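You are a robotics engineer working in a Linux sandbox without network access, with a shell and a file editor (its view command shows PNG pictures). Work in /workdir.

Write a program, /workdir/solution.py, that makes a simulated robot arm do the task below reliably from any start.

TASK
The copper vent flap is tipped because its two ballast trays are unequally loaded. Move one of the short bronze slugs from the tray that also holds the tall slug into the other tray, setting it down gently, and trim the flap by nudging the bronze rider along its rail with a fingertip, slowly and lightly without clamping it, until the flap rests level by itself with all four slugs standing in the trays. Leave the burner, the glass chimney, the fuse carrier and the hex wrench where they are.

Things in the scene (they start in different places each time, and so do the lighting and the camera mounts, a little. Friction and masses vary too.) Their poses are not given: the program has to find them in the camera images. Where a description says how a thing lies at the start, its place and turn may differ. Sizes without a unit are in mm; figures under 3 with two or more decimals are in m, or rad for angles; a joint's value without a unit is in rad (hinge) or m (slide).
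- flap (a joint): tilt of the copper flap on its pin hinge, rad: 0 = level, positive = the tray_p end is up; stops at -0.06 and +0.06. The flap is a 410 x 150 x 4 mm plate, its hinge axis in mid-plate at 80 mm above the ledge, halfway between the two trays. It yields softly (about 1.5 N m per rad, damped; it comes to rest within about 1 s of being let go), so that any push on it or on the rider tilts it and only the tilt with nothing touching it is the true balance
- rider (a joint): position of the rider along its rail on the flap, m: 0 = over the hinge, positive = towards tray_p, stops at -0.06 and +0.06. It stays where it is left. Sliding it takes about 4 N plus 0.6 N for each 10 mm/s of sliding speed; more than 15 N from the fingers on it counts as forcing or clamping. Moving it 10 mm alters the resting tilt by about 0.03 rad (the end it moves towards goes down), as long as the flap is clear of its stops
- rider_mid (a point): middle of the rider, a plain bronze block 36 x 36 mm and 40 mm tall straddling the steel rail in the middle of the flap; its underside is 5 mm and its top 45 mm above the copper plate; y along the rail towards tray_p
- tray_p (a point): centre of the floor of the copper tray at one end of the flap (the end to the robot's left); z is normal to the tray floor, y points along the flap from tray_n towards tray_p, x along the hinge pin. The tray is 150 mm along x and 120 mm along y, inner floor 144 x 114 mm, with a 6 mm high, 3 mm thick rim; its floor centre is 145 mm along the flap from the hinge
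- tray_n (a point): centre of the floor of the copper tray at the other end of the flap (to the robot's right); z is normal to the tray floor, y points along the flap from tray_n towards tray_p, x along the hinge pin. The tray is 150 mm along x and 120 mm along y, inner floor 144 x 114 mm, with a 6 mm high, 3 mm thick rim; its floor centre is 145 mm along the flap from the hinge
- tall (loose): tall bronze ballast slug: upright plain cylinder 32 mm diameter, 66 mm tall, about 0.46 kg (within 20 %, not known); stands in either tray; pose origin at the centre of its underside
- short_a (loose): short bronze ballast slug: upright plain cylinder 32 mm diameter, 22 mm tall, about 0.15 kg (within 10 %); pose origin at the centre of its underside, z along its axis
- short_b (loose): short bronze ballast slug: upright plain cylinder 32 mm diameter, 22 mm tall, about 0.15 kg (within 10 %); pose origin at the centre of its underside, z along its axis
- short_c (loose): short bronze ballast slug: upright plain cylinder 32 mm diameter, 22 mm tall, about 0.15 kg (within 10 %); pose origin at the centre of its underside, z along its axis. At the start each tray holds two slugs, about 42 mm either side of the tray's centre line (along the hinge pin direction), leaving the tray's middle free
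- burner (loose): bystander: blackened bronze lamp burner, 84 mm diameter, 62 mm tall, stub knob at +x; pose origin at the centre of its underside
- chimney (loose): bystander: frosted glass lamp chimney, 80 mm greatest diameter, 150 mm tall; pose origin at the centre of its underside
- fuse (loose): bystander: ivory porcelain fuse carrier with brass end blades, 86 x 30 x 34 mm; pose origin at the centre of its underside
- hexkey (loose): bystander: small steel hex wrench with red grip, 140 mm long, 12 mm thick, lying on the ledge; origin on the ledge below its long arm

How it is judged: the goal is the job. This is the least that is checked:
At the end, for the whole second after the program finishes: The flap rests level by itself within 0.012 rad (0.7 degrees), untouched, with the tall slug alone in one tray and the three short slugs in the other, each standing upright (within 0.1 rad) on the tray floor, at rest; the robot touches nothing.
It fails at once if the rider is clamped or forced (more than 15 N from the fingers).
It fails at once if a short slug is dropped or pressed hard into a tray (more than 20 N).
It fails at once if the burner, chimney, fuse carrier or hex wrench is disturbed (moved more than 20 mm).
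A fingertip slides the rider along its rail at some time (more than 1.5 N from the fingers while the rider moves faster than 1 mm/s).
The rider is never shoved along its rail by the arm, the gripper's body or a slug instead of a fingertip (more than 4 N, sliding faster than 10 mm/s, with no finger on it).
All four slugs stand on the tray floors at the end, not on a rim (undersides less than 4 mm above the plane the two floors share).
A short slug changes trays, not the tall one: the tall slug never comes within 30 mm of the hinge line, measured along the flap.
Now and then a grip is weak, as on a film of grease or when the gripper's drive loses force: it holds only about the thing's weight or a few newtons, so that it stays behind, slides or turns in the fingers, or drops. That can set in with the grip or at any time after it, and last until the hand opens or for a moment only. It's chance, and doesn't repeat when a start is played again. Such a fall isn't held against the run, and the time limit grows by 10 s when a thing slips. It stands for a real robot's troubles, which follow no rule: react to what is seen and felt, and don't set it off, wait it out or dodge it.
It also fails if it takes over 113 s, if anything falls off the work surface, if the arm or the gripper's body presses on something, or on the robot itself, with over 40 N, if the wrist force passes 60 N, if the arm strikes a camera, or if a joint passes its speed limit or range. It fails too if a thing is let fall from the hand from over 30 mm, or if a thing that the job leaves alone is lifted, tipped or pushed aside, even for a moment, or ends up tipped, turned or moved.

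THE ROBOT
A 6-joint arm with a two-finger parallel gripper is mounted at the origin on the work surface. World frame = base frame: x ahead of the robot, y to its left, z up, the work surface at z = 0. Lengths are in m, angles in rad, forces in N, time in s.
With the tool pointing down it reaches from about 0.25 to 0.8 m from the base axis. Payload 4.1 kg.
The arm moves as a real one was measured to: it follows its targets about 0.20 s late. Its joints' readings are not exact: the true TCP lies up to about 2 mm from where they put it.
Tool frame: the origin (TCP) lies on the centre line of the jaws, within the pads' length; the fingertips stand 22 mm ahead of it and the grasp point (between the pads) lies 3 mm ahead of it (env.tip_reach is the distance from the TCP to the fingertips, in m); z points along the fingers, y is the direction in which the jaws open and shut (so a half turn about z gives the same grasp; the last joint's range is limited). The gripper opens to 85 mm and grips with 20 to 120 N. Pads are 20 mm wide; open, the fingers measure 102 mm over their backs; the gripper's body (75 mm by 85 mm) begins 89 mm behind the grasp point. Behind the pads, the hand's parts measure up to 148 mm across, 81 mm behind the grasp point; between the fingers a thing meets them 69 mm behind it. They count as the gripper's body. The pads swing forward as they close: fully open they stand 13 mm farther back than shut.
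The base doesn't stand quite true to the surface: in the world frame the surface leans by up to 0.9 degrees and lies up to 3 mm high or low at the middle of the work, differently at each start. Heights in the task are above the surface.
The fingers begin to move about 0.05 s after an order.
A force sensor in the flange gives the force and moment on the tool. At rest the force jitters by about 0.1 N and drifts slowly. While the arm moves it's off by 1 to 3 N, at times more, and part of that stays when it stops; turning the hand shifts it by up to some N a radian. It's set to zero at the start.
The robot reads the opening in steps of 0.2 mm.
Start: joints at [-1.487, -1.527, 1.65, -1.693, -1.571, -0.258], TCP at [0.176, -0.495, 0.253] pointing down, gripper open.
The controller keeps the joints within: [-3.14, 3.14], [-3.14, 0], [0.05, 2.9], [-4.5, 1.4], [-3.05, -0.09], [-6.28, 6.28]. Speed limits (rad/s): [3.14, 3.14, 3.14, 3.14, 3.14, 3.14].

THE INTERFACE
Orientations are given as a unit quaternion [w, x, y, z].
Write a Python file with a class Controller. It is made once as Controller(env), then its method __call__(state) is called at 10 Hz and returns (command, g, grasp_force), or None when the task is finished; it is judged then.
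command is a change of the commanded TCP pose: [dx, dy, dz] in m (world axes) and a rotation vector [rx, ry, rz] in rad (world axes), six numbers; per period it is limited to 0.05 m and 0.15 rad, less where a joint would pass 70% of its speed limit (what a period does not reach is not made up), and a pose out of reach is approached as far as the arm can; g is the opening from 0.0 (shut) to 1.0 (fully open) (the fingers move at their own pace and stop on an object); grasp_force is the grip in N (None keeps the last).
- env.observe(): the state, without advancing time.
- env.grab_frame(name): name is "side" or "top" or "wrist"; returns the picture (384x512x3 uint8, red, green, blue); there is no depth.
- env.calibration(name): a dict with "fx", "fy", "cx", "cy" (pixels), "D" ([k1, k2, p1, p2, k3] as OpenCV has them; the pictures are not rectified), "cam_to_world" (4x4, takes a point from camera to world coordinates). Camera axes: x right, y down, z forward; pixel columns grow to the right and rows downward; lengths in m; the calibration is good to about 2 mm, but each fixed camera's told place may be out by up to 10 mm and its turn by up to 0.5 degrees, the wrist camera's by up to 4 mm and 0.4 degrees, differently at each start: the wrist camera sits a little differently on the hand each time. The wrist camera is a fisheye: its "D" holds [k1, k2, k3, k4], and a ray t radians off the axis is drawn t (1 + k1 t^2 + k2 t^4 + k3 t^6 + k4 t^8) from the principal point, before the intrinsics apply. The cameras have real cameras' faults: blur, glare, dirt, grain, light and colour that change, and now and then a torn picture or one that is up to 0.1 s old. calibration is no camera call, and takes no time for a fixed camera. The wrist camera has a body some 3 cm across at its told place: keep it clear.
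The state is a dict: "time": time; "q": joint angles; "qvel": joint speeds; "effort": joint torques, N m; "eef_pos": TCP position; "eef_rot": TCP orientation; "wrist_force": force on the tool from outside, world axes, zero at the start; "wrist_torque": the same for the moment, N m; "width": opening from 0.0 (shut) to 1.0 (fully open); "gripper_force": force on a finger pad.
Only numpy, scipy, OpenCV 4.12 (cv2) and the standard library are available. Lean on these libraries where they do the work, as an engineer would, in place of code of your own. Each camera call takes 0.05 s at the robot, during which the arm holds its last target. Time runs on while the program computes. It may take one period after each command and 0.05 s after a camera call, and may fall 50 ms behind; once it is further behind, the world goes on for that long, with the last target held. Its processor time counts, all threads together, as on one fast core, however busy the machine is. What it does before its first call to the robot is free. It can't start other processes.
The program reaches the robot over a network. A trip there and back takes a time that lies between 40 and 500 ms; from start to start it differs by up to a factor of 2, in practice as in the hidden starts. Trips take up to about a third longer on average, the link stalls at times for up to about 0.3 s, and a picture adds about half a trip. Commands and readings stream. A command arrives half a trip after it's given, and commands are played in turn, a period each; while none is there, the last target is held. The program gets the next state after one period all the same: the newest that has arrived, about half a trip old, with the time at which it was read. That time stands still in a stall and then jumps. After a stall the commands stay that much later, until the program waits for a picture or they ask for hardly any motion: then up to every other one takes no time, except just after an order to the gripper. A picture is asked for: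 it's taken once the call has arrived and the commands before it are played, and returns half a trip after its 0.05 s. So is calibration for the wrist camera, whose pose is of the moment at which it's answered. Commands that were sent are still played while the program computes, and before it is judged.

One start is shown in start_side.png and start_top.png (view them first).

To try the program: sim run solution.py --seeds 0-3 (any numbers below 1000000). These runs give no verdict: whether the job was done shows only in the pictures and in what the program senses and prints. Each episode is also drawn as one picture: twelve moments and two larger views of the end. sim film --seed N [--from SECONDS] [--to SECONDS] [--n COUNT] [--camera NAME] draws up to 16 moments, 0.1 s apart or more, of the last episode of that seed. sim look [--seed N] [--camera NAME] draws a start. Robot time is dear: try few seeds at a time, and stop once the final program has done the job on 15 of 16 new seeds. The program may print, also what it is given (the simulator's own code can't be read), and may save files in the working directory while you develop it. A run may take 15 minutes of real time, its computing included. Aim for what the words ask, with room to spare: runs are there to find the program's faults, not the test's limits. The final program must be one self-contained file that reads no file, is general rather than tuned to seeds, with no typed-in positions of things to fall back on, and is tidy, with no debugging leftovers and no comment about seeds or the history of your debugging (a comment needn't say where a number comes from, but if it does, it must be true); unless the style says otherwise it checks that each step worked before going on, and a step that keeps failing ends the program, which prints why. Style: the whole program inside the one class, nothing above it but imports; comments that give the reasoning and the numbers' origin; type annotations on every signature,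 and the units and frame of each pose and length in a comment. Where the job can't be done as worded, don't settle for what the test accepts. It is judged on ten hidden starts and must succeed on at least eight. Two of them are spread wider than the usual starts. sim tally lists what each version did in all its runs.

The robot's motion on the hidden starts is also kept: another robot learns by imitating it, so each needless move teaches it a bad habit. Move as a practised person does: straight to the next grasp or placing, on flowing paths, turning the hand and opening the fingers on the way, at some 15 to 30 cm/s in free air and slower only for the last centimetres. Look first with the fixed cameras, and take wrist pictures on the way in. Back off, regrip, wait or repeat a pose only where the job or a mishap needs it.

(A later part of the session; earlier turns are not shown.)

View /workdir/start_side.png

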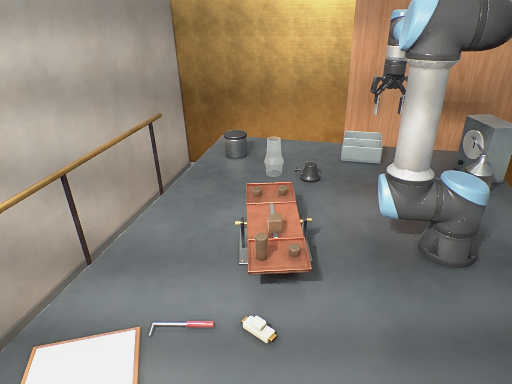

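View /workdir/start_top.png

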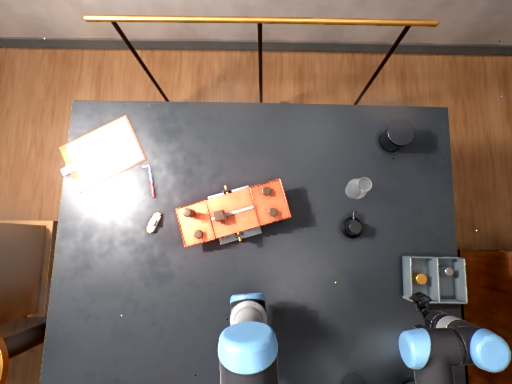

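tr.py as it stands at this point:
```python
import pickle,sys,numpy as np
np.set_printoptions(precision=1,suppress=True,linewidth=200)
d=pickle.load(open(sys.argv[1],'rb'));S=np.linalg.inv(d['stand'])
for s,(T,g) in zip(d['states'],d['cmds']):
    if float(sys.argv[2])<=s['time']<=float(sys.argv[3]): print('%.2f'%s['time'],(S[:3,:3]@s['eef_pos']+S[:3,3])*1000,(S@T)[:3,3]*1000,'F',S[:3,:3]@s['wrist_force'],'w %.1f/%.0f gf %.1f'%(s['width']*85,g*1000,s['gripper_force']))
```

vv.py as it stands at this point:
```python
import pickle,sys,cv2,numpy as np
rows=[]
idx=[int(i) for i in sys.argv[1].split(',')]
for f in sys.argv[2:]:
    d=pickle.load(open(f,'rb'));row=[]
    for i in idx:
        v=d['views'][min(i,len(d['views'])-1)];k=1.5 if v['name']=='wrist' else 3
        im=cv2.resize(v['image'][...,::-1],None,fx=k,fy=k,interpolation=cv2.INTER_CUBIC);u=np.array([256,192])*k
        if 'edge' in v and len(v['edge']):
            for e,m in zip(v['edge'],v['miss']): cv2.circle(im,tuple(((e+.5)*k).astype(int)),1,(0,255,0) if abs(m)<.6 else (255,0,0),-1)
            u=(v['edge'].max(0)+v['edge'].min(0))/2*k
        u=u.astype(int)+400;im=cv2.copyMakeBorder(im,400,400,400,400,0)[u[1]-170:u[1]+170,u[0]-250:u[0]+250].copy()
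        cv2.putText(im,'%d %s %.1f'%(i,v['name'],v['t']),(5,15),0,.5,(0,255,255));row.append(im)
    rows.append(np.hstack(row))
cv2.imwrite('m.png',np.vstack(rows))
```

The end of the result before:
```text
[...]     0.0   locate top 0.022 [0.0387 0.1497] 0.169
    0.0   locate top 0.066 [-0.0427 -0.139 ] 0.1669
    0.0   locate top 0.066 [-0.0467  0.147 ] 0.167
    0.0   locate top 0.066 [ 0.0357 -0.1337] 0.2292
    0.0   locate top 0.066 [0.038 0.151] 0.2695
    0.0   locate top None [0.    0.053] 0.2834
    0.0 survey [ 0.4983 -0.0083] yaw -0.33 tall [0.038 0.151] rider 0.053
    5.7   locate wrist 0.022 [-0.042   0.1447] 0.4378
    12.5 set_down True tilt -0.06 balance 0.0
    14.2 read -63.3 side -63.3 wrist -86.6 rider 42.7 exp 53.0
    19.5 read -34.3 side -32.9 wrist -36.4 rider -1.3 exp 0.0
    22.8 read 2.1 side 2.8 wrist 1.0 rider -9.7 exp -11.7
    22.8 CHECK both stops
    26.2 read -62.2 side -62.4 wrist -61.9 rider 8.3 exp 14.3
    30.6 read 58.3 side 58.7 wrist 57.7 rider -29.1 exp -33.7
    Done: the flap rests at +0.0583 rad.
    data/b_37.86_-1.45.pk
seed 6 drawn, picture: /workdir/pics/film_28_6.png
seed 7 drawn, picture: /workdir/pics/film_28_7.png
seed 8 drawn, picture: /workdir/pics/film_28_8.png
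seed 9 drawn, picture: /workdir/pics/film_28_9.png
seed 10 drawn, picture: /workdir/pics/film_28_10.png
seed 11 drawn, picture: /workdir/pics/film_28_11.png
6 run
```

```bash
cd /workdir; python3 tr.py data/b_41.94_-0.44.pk 6 16.2; python3 tr.py data/b_37.86_-1.45.pk 15 18; python3 vv.py 4,6,7,9 data/b_37.86_-1.45.pk; cp m.png t.png;  python3 vv.py 2,3,4,5 data/b_43.10*.pk data/b_36.62*pk data/b_40.66*pk; python3 -c "
import cv2,numpy as np
cv2.imwrite('m.png',np.vstack([cv2.imread('t.png'),cv2.imread('m.png')]))"
```

View /workdir/m.png

```text
6.00 [ -47.4 -153.5   88.9] [ -43.2 -144.1   24.4] F [ 7.8 -1.3  0.6] w 56.1/56 gf 0.0
6.07 [ -46.7 -152.2   80.8] [ -43.2 -143.8   20.6] F [ 6.8 -0.8  0.1] w 56.1/56 gf 0.0
6.19 [ -45.3 -149.5   64.3] [ -43.2 -143.7   18.6] F [7.4 0.3 0.1] w 56.1/56 gf 0.0
6.30 [ -44.3 -147.4   50.8] [ -43.2 -143.6   18.1] F [8.2 0.5 0.8] w 56.1/56 gf 0.0
6.37 [ -43.9 -146.3   43.6] [ -43.2 -143.6   18.1] F [ 8.6 -0.2 -1. ] w 56.1/56 gf 0.0
6.49 [ -43.5 -145.    33.5] [ -43.2 -143.6   18.1] F [ 8.2 -1.   0.1] w 56.1/56 gf 0.0
6.56 [ -43.3 -144.6   29.4] [ -43.2 -143.6   18.1] F [ 8.  -0.3 -0.6] w 56.1/0 gf 0.0
6.68 [ -43.2 -144.1   23.4] [ -43.2 -143.6   18.1] F [ 7.7  0.1 -0.9] w 56.1/0 gf 0.0
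6.80 [ -43.2 -143.8   20.2] [ -43.2 -143.6   18.1] F [ 7.9 -0.5 -0.4] w 56.1/0 gf 0.0
6.86 [ -43.2 -143.7   19.3] [ -43.2 -143.6   18.1] F [ 7.9 -0.9 -0.3] w 56.1/0 gf 0.0
7.00 [ -43.2 -143.7   18.4] [ -43.2 -143.6   18.1] F [ 8.5 -0.2 -0.1] w 55.5/0 gf 0.0
7.09 [ -43.2 -143.7   18.3] [ -43.2 -143.6   18.1] F [ 8.2 -0.1 -0.4] w 42.7/0 gf 0.0
7.18 [ -43.1 -143.7   18.3] [ -43.2 -143.7   18.9] F [ 4.   0.4 12.6] w 29.5/0 gf 26.9
7.28 [ -43.  -143.7   18.5] [ -43.2 -143.9   22.1] F [ 7.5 -0.4  3.8] w 29.5/0 gf 25.5
7.39 [ -43.  -143.7   18.5] [ -43.2 -144.2   28.5] F [ 7.5 -0.7  3.9] w 29.5/0 gf 25.5
7.49 [ -43.  -143.7   18.5] [ -43.5 -142.7   36.5] F [ 7.3 -0.4  4.2] w 29.5/0 gf 25.5
7.59 [ -43.  -143.7   18.5] [ -44.2 -136.1   43.2] F [ 7.5 -0.6  4.1] w 29.5/0 gf 25.5
7.69 [ -43.  -143.7   18.6] [ -45.5 -123.1   47.4] F [ 8.5 -1.   0.7] w 29.5/0 gf 25.3
7.79 [ -43.2 -143.7   19.2] [ -47.  -105.5   49.7] F [ 8.2 -0.2 -1.5] w 29.5/0 gf 25.1
7.88 [ -43.3 -143.8   21.3] [-48.4 -86.3  51. ] F [ 8.1 -0.4 -2.4] w 29.5/0 gf 25.1
7.99 [ -43.4 -143.7   26.9] [-49.2 -67.1  51.8] F [ 8.  -0.4 -2.1] w 29.5/0 gf 25.1
8.05 [ -43.4 -143.1   30.6] [-49.5 -47.9  52.2] F [ 8.  -1.  -2.2] w 29.5/0 gf 25.1
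8.20 [ -44.1 -136.3   39.8] [-49.6 -28.6  52.3] F [ 7.4 -2.2 -1.6] w 29.5/0 gf 25.1
8.28 [ -44.9 -127.8   43.9] [-49.6  -9.3  52.7] F [ 8.1 -1.1 -2. ] w 29.5/0 gf 25.1
8.40 [ -46.3 -110.7   47.7] [-49.7   9.8  53.8] F [ 8.5 -1.2 -2. ] w 29.5/0 gf 25.1
8.50 [-47.4 -93.2  49.7] [-49.7  28.8  56.3] F [ 7.3 -0.6 -3. ] w 29.5/0 gf 25.1
8.60 [-48.3 -74.7  50.9] [-49.7  47.6  60.1] F [ 7.7 -0.4 -0.1] w 29.5/0 gf 25.1
8.68 [-48.7 -58.9  51.5] [-48.7  65.6  64.2] F [ 8.8  0.1 -1.5] w 29.5/0 gf 25.1
8.77 [-49.  -43.   51.9] [-45.2  81.8  67.2] F [ 7.7  0.  -2. ] w 29.5/0 gf 25.1
8.89 [-49.2 -19.   52.5] [-38.4  95.8  68.8] F [ 9.3 -0.1 -2.3] w 29.5/0 gf 25.1
9.00 [-49.3   1.7  53.6] [-29.3 108.1  69.3] F [ 8.1 -1.4 -2. ] w 29.5/0 gf 25.1
9.08 [-49.3  17.5  55.3] [-19.3 120.   69.4] F [ 7.6 -0.3 -0.8] w 29.5/0 gf 25.1
9.18 [-49.2  34.8  58. ] [-10.2 130.8  69.5] F [ 7.  -1.5 -2.1] w 29.5/0 gf 25.1
9.29 [-48.2  55.9  62.1] [ -3.6 138.7  69.6] F [ 8.1 -0.6 -1.3] w 29.5/0 gf 25.1
9.39 [-45.3  72.5  65.2] [ -0.3 142.6  69.7] F [ 8.5 -0.6 -1.9] w 29.5/0 gf 25.1
9.49 [-40.   87.5  67.4] [  0.5 143.6  69.7] F [ 6.2  1.4 -1.7] w 29.5/0 gf 25.1
9.59 [-32.4 100.8  68.6] [  0.5 143.8  67.8] F [ 7.9  0.6 -0.8] w 29.5/0 gf 25.1
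10.78 [  0.4 143.6  69.5] [  0.3 144.4  62.3] F [ 7.6 -0.7 -1.5] w 29.5/0 gf 25.1
10.86 [  0.4 143.6  69.5] [  0.2 145.1  54.8] F [ 7.3 -1.1 -1.4] w 29.5/0 gf 25.1
10.94 [  0.4 143.6  69.5] [  0.1 145.9  47.4] F [ 7.4 -0.8 -1.3] w 29.5/0 gf 25.1
11.02 [  0.4 143.6  69.5] [ -0.1 146.6  40.3] F [ 7.6 -0.5 -1.2] w 29.5/0 gf 25.1
11.02 [  0.4 143.6  69.5] [ -0.2 147.   34.7] F [ 7.6 -0.5 -1.2] w 29.5/0 gf 25.1
11.27 [  0.4 143.9  66.2] [ -0.2 147.   31.1] F [ 8.3  0.8 -1. ] w 29.5/0 gf 25.1
11.37 [  0.3 144.4  61.6] [ -0.2 146.8  28.3] F [ 8.2 -0.9 -2. ] w 29.5/0 gf 25.1
11.45 [  0.1 144.8  58. ] [ -0.1 146.7  25.5] F [ 7.4  0.6 -2. ] w 29.5/0 gf 25.1
11.55 [  0.2 145.2  53.9] [ -0.1 146.5  23.4] F [ 7.9 -0.7 -1.4] w 29.5/0 gf 25.1
11.64 [  0.1 145.7  48.8] [ -0.1 146.5  22.7] F [ 8.1 -0.5 -1.3] w 29.5/0 gf 25.1
11.73 [ -0.1 146.2  43.1] [ -0.1 146.5  22.7] F [ 8.3  0.  -0.3] w 29.5/0 gf 25.1
11.87 [ -0.2 146.8  35.9] [ -0.1 146.5  22.7] F [ 7.6 -0.1 -1.3] w 29.5/0 gf 25.1
11.97 [ -0.3 146.8  31.9] [ -0.1 146.5  22.7] F [ 8.5 -0.1 -1.1] w 29.5/0 gf 25.1
12.04 [ -0.3 146.8  29.4] [ -0.1 146.5  22.7] F [ 7.8 -0.2 -1.7] w 29.5/0 gf 25.1
12.16 [ -0.3 146.7  26.2] [ -0.1 146.5  22.7] F [ 6.6  0.4 -0.8] w 29.5/0 gf 25.1
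12.25 [ -0.3 146.6  24.3] [ -0.1 146.5  22.7] F [ 8.3 -0.5 -0.8] w 29.5/0 gf 25.1
12.32 [ -0.3 146.5  23.5] [ -0.1 146.5  22.7] F [ 8.1  0.4 -0.7] w 29.5/0 gf 25.1
12.46 [ -0.2 146.5  22.8] [ -0.1 146.5  22.1] F [ 8.2 -0.1 -0.5] w 29.5/0 gf 25.1
12.52 [ -0.2 146.5  22.7] [ -0.1 146.5  22.1] F [ 7.8 -0.4 -0.4] w 29.5/0 gf 25.1
12.68 [ -0.2 146.5  22.6] [ -0.1 146.5  22.1] F [ 7.8 -0.4 -0.3] w 29.5/0 gf 25.1
12.75 [ -0.2 146.5  22.6] [ -0.1 146.5  22.1] F [ 7.9 -0.2 -0.6] w 29.5/0 gf 25.1
12.85 [ -0.2 146.5  22.6] [ -0.1 146.5  22.1] F [ 8.  -0.1 -0.5] w 29.5/0 gf 25.1
12.92 [ -0.2 146.5  22.5] [ -0.1 146.5  22.1] F [ 8.   0.  -0.9] w 29.5/0 gf 25.1
13.07 [ -0.2 146.5  22.2] [ -0.1 146.5  21.5] F [ 8.5 -0.5 -1. ] w 29.5/0 gf 25.1
13.13 [ -0.2 146.5  22.1] [ -0.1 146.5  21.5] F [ 8.  -0.3 -1.3] w 29.5/0 gf 25.1
13.27 [ -0.2 146.5  22. ] [ -0.1 146.5  21.5] F [ 8.3 -0.1 -1.5] w 29.5/0 gf 25.1
13.32 [ -0.2 146.5  22. ] [ -0.1 146.5  21.5] F [ 8.2 -0.1 -1.5] w 29.5/0 gf 25.1
13.46 [ -0.2 146.5  22. ] [ -0.1 146.5  21.5] F [ 8.1  0.  -1.3] w 29.5/0 gf 25.1
13.57 [ -0.2 146.5  21.9] [ -0.1 146.5  21.5] F [ 8.2  0.1 -0.9] w 29.5/0 gf 25.1
13.63 [ -0.2 146.5  21.7] [ -0.1 146.5  20.9] F [ 8.4 -0.1 -1.1] w 29.5/0 gf 25.1
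13.73 [ -0.2 146.5  21.5] [ -0.1 146.5  20.9] F [ 8.1  0.5 -1.3] w 29.5/0 gf 25.1
13.88 [ -0.2 146.5  21.4] [ -0.1 146.5  20.9] F [ 8.2  0.5 -1.2] w 29.5/0 gf 25.1
13.96 [ -0.2 146.5  21.4] [ -0.1 146.5  20.9] F [ 8.2  0.5 -1.3] w 29.5/0 gf 25.1
14.07 [ -0.2 146.5  21.4] [ -0.1 146.5  20.9] F [ 8.2  0.6 -1.3] w 29.5/0 gf 25.1
14.16 [ -0.2 146.5  21.3] [ -0.1 146.5  20.9] F [ 7.7  0.3 -1.3] w 29.5/0 gf 25.1
14.26 [ -0.2 146.5  21. ] [ -0.1 146.5  20.3] F [ 8.2  0.3 -1.2] w 29.5/0 gf 25.1
14.35 [ -0.2 146.5  20.9] [ -0.1 146.5  20.3] F [ 7.9  0.4 -1.2] w 29.5/0 gf 25.1
14.45 [ -0.2 146.5  20.8] [ -0.1 146.5  20.3] F [ 8.4 -0.2 -1. ] w 29.5/0 gf 25.1
14.56 [ -0.2 146.5  20.8] [ -0.1 146.5  20.3] F [ 8.2  0.3 -1.2] w 29.5/0 gf 25.1
14.63 [ -0.2 146.5  20.8] [ -0.1 146.5  20.3] F [ 8.7  0.2 -1.3] w 29.5/0 gf 25.1
14.75 [ -0.2 146.5  20.7] [ -0.1 146.5  20.3] F [ 8.5  0.2 -1.5] w 29.5/0 gf 25.1
14.84 [ -0.2 146.5  20.6] [ -0.1 146.5  19.7] F [7.5 0.4 0.7] w 29.5/0 gf 25.2
14.97 [ -0.1 146.5  20.6] [ -0.1 146.5  19.7] F [7.3 0.4 2. ] w 29.5/0 gf 25.3
15.05 [ -0.1 146.5  20.6] [ -0.1 146.5  19.7] F [7.5 0.3 2.2] w 29.5/0 gf 25.3
15.16 [ -0.1 146.5  20.6] [ -0.1 146.5  19.7] F [7.5 0.2 2.5] w 29.5/0 gf 25.4
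15.27 [ -0.1 146.5  20.6] [ -0.1 146.5  19.7] F [7.2 0.4 2.3] w 29.5/0 gf 25.4
15.36 [ -0.  146.6  20.5] [ -0.1 146.5  19.7] F [7.1 0.2 3.6] w 29.5/56 gf 25.5
15.45 [  0.  146.6  20.5] [ -0.1 146.5  19.7] F [6.5 0.3 5.8] w 29.5/56 gf 25.6
15.56 [  0.1 146.6  20.5] [ -0.1 146.5  19.7] F [6.7 0.1 6.7] w 29.5/56 gf 25.7
15.67 [  0.1 146.6  20.4] [ -0.1 146.5  20.9] F [ 6.4 -0.1  6.8] w 29.5/60 gf 25.7
15.75 [  0.1 146.6  20.4] [ -0.1 146.5  25.8] F [6.2 0.3 7.1] w 29.5/60 gf 25.7
15.85 [ -0.1 146.5  19.9] [ -0.2 146.5  35.4] F [ 8.3 -0.7  0.5] w 39.1/60 gf 0.0
15.97 [ -0.1 146.5  19.8] [ -0.3 146.5  48.6] F [8.4 0.1 0.2] w 55.5/60 gf 0.0
16.07 [ -0.1 146.5  19.7] [ -0.4 144.9  62. ] F [8.5 0.3 0.4] w 56.1/60 gf 0.0
16.18 [ -0.1 146.5  20. ] [ -0.4 138.6  72. ] F [ 8.3 -0.1  0.3] w 60.0/60 gf 0.0
15.11 [ 0.5 54.3 85.6] [ 0.3 52.  76. ] F [1.7 0.7 1.4] w 60.0/60 gf 0.0
15.21 [ 0.5 54.3 85.6] [ 0.2 49.6 66.4] F [1.5 0.5 1.3] w 60.0/60 gf 0.0
15.31 [ 0.5 54.3 85.6] [ 0.1 47.3 56.9] F [1.7 1.  1.3] w 60.0/60 gf 0.0
15.41 [ 0.5 54.2 85.3] [-0.1 44.7 48.8] F [1.6 0.9 1.4] w 60.0/60 gf 0.0
15.48 [ 0.5 54.  84.3] [-0.1 41.7 43.9] F [1.2 0.6 0.9] w 60.0/60 gf 0.0
15.61 [ 0.5 52.7 78.8] [-0.1 38.6 41.8] F [2.2 1.7 2. ] w 60.0/60 gf 0.0
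15.71 [ 0.4 50.9 71.5] [-0.1 36.1 41. ] F [1.7 0.6 2. ] w 60.0/60 gf 0.0
15.79 [ 0.3 49.1 64.3] [-0.1 34.  40.8] F [1.6 0.3 2. ] w 60.0/60 gf 0.0
15.92 [ 0.1 46.1 54.1] [-0.1 32.  40.8] F [ 1.4  0.5 -0. ] w 60.0/60 gf 0.0
16.01 [-0.  43.5 48.5] [-0.  30.1 40.8] F [2.1 0.9 0.5] w 60.0/60 gf 0.0
16.12 [-0.1 40.4 44.3] [-0.  28.1 40.8] F [ 1.9  1.4 -0.3] w 60.0/60 gf 0.0
16.22 [-0.1 37.8 42.4] [-0.  26.1 40.8] F [1.6 1.3 0.1] w 60.0/60 gf 0.0
16.30 [-0.1 35.9 41.6] [-0.  24.2 40.8] F [0.8 6.8 4.9] w 60.0/60 gf 2.7
16.41 [ 0.  34.1 41.4] [-0.  22.2 40.7] F [-0.3  7.8  6.5] w 60.0/60 gf 2.9
16.52 [ 0.1 32.  41.3] [-0.  20.2 40.7] F [0.  6.4 6.6] w 60.0/60 gf 2.9
16.61 [ 0.1 30.2 41.3] [ 0.  18.2 40.7] F [0.2 6.9 6.6] w 60.0/60 gf 2.9
16.71 [ 0.1 28.2 41.3] [ 0.  16.3 40.7] F [-0.6  7.   7.5] w 60.0/60 gf 2.9
16.81 [ 0.2 26.2 41.3] [ 0.  14.3 40.7] F [-0.5  6.9  6.1] w 60.0/60 gf 2.9
16.91 [ 0.2 24.2 41.2] [ 0.  12.3 40.7] F [0.4 7.6 6.8] w 60.0/60 gf 2.9
17.00 [ 0.2 22.4 41.2] [ 0.  10.4 40.6] F [0.4 7.5 6.3] w 60.0/60 gf 2.9
17.11 [ 0.2 20.3 41.2] [ 0.   8.4 40.6] F [0.3 6.9 6.3] w 60.0/60 gf 2.9
17.21 [ 0.2 18.3 41.2] [ 0.1  6.4 40.6] F [1.  6.2 6.3] w 60.0/60 gf 2.9
17.30 [ 0.2 16.5 41.2] [ 0.1  4.4 40.6] F [0.3 6.4 6.4] w 60.0/60 gf 2.9
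17.41 [ 0.3 14.3 41.2] [ 0.1  2.5 40.6] F [1.  6.9 7. ] w 60.0/60 gf 2.9
17.50 [ 0.3 12.5 41.1] [ 0.1  0.5 40.6] F [1.2 6.9 5.9] w 60.0/60 gf 2.9
17.61 [ 0.3 10.4 41.1] [ 0.1 -1.5 40.5] F [2.5 7.6 6.6] w 60.0/60 gf 2.9
17.71 [ 0.3  8.4 41.1] [ 0.1 -3.4 40.5] F [1.5 7.  6.2] w 60.0/60 gf 2.9
17.79 [ 0.3  6.8 41.1] [ 0.1 -5.4 40.5] F [1.7 7.7 7.1] w 60.0/60 gf 2.9
17.92 [ 0.3  4.3 41.1] [ 0.1 -7.4 40.5] F [0.7 7.1 7.4] w 60.0/60 gf 2.9
18.00 [ 0.3  2.7 41.1] [ 0.1 -9.4 40.5] F [1.7 6.3 6.3] w 60.0/60 gf 2.9
```

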